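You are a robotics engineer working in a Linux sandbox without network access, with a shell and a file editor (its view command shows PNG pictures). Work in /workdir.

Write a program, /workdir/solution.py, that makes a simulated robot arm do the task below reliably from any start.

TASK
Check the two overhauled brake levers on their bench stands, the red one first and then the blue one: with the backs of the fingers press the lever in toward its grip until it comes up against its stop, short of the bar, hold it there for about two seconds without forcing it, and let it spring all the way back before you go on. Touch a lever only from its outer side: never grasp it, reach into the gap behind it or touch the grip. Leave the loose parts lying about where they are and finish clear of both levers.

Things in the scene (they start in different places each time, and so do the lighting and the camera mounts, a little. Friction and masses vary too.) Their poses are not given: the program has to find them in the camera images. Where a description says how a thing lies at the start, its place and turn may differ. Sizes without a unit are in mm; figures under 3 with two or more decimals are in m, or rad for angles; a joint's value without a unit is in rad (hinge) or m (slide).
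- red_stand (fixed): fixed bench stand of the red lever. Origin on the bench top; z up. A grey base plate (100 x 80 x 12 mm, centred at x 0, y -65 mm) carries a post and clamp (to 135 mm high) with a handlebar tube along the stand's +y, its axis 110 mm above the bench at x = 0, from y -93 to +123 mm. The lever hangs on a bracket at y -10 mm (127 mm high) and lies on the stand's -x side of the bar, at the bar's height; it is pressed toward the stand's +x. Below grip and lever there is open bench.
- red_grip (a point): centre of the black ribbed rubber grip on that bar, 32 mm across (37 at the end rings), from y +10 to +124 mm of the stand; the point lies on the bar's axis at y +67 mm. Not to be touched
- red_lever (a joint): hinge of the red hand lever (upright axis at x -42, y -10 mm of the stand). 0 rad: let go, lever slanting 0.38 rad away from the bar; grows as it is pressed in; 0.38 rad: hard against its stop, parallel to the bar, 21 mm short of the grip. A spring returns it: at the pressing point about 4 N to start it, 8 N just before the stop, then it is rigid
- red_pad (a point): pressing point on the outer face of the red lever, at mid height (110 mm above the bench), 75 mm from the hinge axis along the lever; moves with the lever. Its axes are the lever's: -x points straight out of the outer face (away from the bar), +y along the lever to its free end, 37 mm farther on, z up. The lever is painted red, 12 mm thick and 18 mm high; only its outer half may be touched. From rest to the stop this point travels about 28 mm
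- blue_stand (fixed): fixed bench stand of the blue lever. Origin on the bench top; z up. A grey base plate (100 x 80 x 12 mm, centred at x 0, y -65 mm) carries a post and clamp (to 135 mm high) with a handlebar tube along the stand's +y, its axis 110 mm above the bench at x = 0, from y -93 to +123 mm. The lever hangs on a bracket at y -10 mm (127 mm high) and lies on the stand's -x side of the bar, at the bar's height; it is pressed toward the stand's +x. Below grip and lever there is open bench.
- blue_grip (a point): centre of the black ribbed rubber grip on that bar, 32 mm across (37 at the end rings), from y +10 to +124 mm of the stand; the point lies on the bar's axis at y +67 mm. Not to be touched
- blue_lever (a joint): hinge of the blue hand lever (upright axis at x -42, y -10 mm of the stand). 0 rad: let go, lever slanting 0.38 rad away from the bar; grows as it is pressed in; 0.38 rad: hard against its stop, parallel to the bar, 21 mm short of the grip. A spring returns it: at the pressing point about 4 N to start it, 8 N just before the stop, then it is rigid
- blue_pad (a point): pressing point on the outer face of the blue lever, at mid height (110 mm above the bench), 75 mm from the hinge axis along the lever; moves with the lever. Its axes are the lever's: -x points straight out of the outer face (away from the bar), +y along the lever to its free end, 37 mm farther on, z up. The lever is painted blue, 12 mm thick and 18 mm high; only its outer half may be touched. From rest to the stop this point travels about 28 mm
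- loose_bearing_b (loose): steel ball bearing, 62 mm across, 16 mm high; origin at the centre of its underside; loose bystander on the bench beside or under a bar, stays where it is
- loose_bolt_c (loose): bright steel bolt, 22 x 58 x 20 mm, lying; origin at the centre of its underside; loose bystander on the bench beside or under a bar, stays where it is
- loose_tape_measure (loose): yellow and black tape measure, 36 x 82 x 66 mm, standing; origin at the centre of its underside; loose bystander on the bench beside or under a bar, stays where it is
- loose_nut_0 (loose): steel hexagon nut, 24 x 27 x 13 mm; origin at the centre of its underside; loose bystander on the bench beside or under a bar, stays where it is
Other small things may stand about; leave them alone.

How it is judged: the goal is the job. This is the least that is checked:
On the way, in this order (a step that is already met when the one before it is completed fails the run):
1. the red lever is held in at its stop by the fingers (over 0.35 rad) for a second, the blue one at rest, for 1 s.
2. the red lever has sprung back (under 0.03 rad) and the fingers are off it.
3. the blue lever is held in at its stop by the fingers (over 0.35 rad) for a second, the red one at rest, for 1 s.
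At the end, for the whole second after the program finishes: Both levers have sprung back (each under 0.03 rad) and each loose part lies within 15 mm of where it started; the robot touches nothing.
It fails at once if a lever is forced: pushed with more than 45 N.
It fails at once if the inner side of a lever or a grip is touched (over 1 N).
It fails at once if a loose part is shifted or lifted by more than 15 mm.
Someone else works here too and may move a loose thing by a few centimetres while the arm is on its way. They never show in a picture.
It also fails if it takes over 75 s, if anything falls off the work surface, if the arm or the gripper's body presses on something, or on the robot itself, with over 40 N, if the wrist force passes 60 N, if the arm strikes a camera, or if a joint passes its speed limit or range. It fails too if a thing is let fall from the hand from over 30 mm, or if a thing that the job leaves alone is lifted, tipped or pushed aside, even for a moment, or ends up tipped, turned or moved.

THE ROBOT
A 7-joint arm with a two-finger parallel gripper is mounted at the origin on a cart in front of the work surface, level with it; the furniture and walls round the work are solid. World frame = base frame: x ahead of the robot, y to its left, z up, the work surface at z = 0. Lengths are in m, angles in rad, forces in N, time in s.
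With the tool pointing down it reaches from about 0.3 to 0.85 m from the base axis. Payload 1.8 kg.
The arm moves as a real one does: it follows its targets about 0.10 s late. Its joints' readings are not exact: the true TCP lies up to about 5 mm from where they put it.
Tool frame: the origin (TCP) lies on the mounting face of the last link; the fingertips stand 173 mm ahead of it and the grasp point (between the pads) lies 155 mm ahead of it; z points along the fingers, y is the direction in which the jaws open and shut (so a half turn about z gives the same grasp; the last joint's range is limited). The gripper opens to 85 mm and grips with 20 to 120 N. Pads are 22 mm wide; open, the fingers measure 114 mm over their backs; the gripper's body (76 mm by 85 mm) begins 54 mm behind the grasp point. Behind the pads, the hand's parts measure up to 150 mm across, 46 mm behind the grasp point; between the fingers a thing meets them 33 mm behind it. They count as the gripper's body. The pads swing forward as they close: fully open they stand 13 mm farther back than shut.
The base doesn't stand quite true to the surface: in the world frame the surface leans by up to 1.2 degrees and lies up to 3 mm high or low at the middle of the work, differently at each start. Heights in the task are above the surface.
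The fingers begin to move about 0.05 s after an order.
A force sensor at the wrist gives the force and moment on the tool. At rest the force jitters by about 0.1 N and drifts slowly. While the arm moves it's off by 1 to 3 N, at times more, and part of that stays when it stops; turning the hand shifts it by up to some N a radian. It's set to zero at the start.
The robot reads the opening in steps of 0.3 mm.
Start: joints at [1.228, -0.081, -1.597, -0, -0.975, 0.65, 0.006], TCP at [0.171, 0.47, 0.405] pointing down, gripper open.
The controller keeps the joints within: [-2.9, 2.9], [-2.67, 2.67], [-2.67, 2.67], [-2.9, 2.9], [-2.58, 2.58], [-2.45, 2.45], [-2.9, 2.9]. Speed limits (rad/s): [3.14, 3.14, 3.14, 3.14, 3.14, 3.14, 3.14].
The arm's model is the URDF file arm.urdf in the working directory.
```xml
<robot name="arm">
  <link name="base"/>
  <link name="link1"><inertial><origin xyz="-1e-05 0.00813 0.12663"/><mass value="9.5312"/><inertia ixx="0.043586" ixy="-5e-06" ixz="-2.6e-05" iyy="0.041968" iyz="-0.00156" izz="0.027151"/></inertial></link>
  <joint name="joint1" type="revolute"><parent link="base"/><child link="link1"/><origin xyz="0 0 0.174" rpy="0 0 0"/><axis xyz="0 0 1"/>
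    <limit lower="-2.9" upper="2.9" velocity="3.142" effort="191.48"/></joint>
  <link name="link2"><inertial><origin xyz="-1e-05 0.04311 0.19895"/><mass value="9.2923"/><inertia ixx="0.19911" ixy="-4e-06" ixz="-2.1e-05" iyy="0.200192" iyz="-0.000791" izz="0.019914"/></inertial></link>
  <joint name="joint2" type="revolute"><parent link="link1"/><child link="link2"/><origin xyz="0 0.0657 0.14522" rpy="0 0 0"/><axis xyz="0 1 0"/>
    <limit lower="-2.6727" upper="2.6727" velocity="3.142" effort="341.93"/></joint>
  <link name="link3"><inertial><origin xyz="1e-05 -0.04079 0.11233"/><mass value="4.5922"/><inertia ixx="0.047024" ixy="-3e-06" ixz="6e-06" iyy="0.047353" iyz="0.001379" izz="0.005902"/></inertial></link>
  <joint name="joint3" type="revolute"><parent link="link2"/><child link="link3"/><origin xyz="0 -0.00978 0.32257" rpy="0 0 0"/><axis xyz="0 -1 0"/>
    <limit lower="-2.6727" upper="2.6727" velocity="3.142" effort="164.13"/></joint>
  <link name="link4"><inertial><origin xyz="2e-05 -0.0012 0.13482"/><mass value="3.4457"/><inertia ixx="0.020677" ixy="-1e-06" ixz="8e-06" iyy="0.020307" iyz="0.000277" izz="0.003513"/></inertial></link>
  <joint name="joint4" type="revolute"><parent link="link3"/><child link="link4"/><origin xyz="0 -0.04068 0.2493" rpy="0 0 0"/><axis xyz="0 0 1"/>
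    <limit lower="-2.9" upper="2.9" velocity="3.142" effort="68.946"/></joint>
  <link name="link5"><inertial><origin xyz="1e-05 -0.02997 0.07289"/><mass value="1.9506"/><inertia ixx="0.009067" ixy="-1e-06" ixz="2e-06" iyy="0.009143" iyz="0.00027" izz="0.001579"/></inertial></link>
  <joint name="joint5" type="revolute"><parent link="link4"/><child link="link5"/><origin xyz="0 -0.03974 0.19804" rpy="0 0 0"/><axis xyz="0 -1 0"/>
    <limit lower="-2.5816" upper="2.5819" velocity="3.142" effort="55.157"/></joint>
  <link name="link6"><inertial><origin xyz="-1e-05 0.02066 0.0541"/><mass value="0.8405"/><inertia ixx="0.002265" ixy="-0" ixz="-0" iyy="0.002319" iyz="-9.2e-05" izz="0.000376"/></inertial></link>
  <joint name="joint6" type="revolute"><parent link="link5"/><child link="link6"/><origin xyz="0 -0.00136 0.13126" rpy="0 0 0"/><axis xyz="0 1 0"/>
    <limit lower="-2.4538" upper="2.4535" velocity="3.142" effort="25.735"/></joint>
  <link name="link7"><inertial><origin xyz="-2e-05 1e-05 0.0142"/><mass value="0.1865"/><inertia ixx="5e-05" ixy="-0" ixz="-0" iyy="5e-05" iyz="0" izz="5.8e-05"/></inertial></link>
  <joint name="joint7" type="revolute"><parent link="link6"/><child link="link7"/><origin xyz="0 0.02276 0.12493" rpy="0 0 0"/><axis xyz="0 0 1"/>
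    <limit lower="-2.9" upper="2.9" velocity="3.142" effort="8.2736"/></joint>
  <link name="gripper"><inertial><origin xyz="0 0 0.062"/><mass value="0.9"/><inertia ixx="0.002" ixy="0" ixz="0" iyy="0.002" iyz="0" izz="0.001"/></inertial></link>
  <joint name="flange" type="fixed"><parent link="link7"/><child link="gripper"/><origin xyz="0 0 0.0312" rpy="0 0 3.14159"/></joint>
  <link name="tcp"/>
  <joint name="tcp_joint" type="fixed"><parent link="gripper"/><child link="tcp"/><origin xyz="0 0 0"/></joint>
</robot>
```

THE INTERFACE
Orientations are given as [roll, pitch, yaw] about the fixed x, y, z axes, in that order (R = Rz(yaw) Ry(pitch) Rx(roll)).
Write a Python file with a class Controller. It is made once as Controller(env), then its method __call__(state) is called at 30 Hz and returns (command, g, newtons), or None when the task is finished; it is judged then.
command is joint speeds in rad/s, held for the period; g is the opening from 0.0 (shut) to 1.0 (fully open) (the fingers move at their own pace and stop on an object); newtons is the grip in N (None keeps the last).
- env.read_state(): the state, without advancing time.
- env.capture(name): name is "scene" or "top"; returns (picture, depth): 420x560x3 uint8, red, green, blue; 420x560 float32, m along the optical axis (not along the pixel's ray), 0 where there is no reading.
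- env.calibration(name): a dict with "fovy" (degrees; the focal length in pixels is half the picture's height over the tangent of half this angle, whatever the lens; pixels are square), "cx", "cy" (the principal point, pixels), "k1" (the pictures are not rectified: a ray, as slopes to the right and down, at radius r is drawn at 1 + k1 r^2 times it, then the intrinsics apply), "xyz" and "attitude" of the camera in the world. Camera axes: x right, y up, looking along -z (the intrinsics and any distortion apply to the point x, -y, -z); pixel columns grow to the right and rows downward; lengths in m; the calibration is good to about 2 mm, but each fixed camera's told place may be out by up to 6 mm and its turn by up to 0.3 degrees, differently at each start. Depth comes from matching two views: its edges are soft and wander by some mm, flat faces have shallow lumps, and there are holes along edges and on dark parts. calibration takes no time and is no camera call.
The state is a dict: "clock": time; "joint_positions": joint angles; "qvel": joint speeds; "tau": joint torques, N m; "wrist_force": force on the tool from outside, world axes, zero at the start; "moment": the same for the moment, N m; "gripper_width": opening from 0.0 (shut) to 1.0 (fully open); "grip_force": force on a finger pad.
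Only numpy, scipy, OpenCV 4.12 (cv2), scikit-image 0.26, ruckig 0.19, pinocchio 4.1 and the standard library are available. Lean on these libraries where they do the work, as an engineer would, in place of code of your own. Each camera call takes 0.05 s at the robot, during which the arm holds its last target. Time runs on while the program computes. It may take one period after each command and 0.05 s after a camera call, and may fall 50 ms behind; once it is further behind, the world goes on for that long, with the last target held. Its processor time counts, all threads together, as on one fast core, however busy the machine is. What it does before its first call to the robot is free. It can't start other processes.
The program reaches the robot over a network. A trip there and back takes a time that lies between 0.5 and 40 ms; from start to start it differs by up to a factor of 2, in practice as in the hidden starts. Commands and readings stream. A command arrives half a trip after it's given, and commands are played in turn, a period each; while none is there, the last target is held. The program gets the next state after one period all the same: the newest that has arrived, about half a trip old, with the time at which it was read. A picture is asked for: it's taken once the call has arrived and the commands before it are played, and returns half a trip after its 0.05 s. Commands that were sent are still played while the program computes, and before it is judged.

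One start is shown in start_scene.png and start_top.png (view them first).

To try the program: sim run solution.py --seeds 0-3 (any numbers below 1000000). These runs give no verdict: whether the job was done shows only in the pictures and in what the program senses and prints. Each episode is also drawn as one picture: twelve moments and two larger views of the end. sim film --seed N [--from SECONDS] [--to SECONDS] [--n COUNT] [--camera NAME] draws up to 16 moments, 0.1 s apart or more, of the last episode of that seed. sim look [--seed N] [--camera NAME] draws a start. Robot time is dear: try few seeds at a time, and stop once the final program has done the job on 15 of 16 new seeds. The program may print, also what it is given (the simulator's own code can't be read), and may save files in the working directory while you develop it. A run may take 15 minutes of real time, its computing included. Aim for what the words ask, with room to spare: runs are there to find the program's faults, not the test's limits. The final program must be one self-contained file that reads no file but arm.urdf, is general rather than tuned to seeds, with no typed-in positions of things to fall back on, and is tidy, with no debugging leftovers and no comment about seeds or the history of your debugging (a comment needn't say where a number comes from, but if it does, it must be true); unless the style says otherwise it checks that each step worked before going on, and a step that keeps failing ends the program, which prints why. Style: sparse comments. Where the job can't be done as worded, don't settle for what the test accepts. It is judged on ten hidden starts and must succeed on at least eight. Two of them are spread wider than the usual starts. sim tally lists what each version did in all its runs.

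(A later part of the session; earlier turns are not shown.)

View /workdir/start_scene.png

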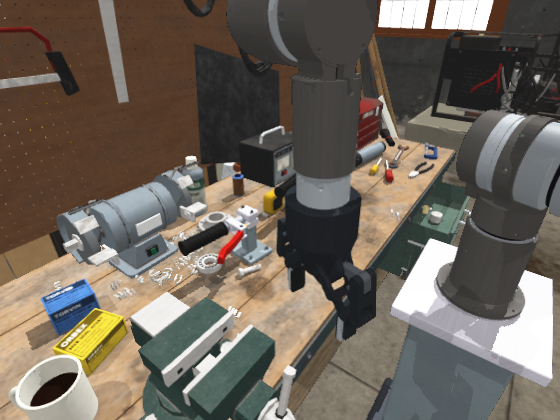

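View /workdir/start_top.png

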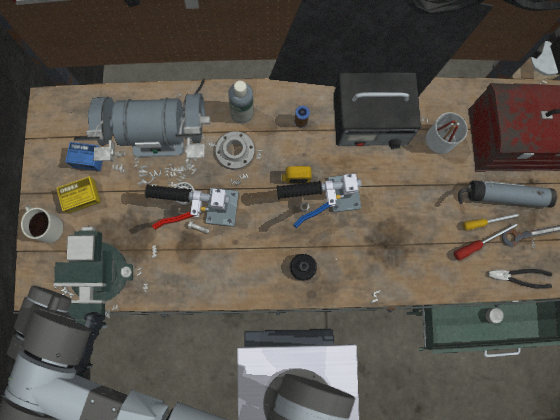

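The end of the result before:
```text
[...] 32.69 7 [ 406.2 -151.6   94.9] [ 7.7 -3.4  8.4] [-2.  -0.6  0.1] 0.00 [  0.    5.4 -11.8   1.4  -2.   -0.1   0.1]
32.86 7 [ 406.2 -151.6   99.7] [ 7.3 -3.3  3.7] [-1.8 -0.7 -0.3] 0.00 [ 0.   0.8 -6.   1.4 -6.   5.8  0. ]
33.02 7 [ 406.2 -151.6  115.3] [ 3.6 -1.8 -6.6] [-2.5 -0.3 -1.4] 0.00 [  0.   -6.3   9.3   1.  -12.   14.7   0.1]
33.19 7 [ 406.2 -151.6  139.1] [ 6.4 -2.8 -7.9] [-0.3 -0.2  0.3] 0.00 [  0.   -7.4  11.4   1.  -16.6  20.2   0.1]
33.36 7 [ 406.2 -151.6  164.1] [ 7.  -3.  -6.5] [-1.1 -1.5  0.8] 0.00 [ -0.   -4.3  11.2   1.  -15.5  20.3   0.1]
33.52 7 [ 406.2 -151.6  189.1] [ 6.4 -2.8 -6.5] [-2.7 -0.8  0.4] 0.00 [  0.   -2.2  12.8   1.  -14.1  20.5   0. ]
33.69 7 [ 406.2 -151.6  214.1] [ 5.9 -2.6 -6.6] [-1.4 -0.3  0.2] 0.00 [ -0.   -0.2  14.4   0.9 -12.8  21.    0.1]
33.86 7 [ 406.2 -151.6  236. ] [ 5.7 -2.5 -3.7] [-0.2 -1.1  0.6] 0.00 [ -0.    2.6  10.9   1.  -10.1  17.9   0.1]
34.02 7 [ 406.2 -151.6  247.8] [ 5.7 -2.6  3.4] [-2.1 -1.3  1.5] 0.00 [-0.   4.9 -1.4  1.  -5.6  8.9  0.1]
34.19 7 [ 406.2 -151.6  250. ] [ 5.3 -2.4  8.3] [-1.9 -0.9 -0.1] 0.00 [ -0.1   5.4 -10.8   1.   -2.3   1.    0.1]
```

View /workdir/pics/film_9_0.png

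```bash
cd /workdir; python -c "
import cv2
cv2.imwrite('a.png',cv2.resize(cv2.imread('grip.png')[150:380,220:420],None,fx=4,fy=4,interpolation=cv2.INTER_CUBIC))"; sim film --seed 0 --from 7 --to 12 --n 4;  sim film --seed 0 --from 7 --to 12 --n 4 --camera x
```

View /workdir/a.png

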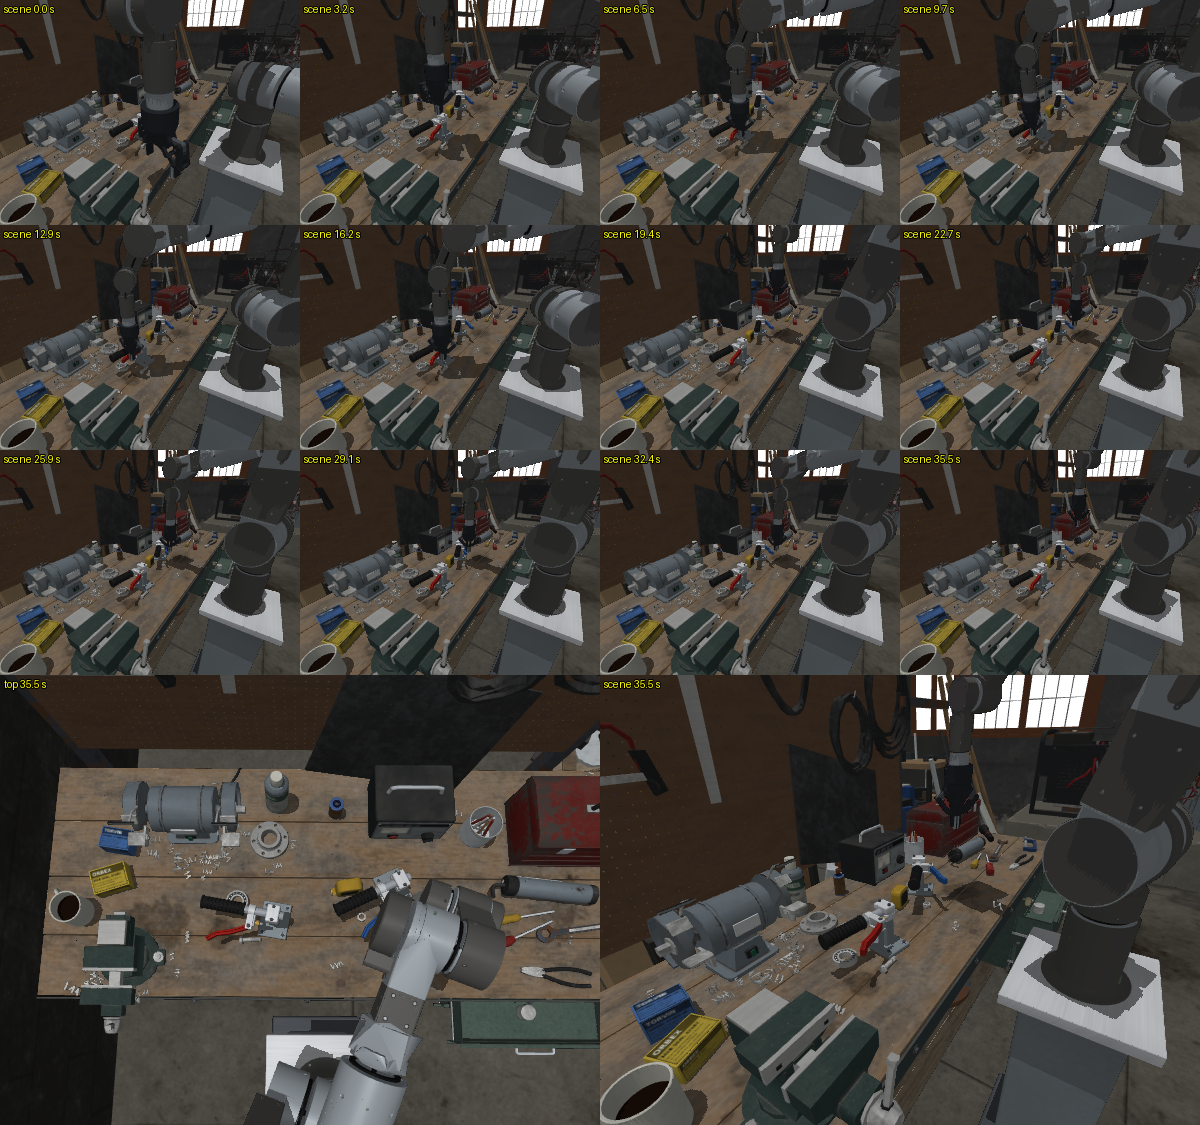

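```text
picture: /workdir/pics/part_0_0.png
refused: cameras: scene, top
```

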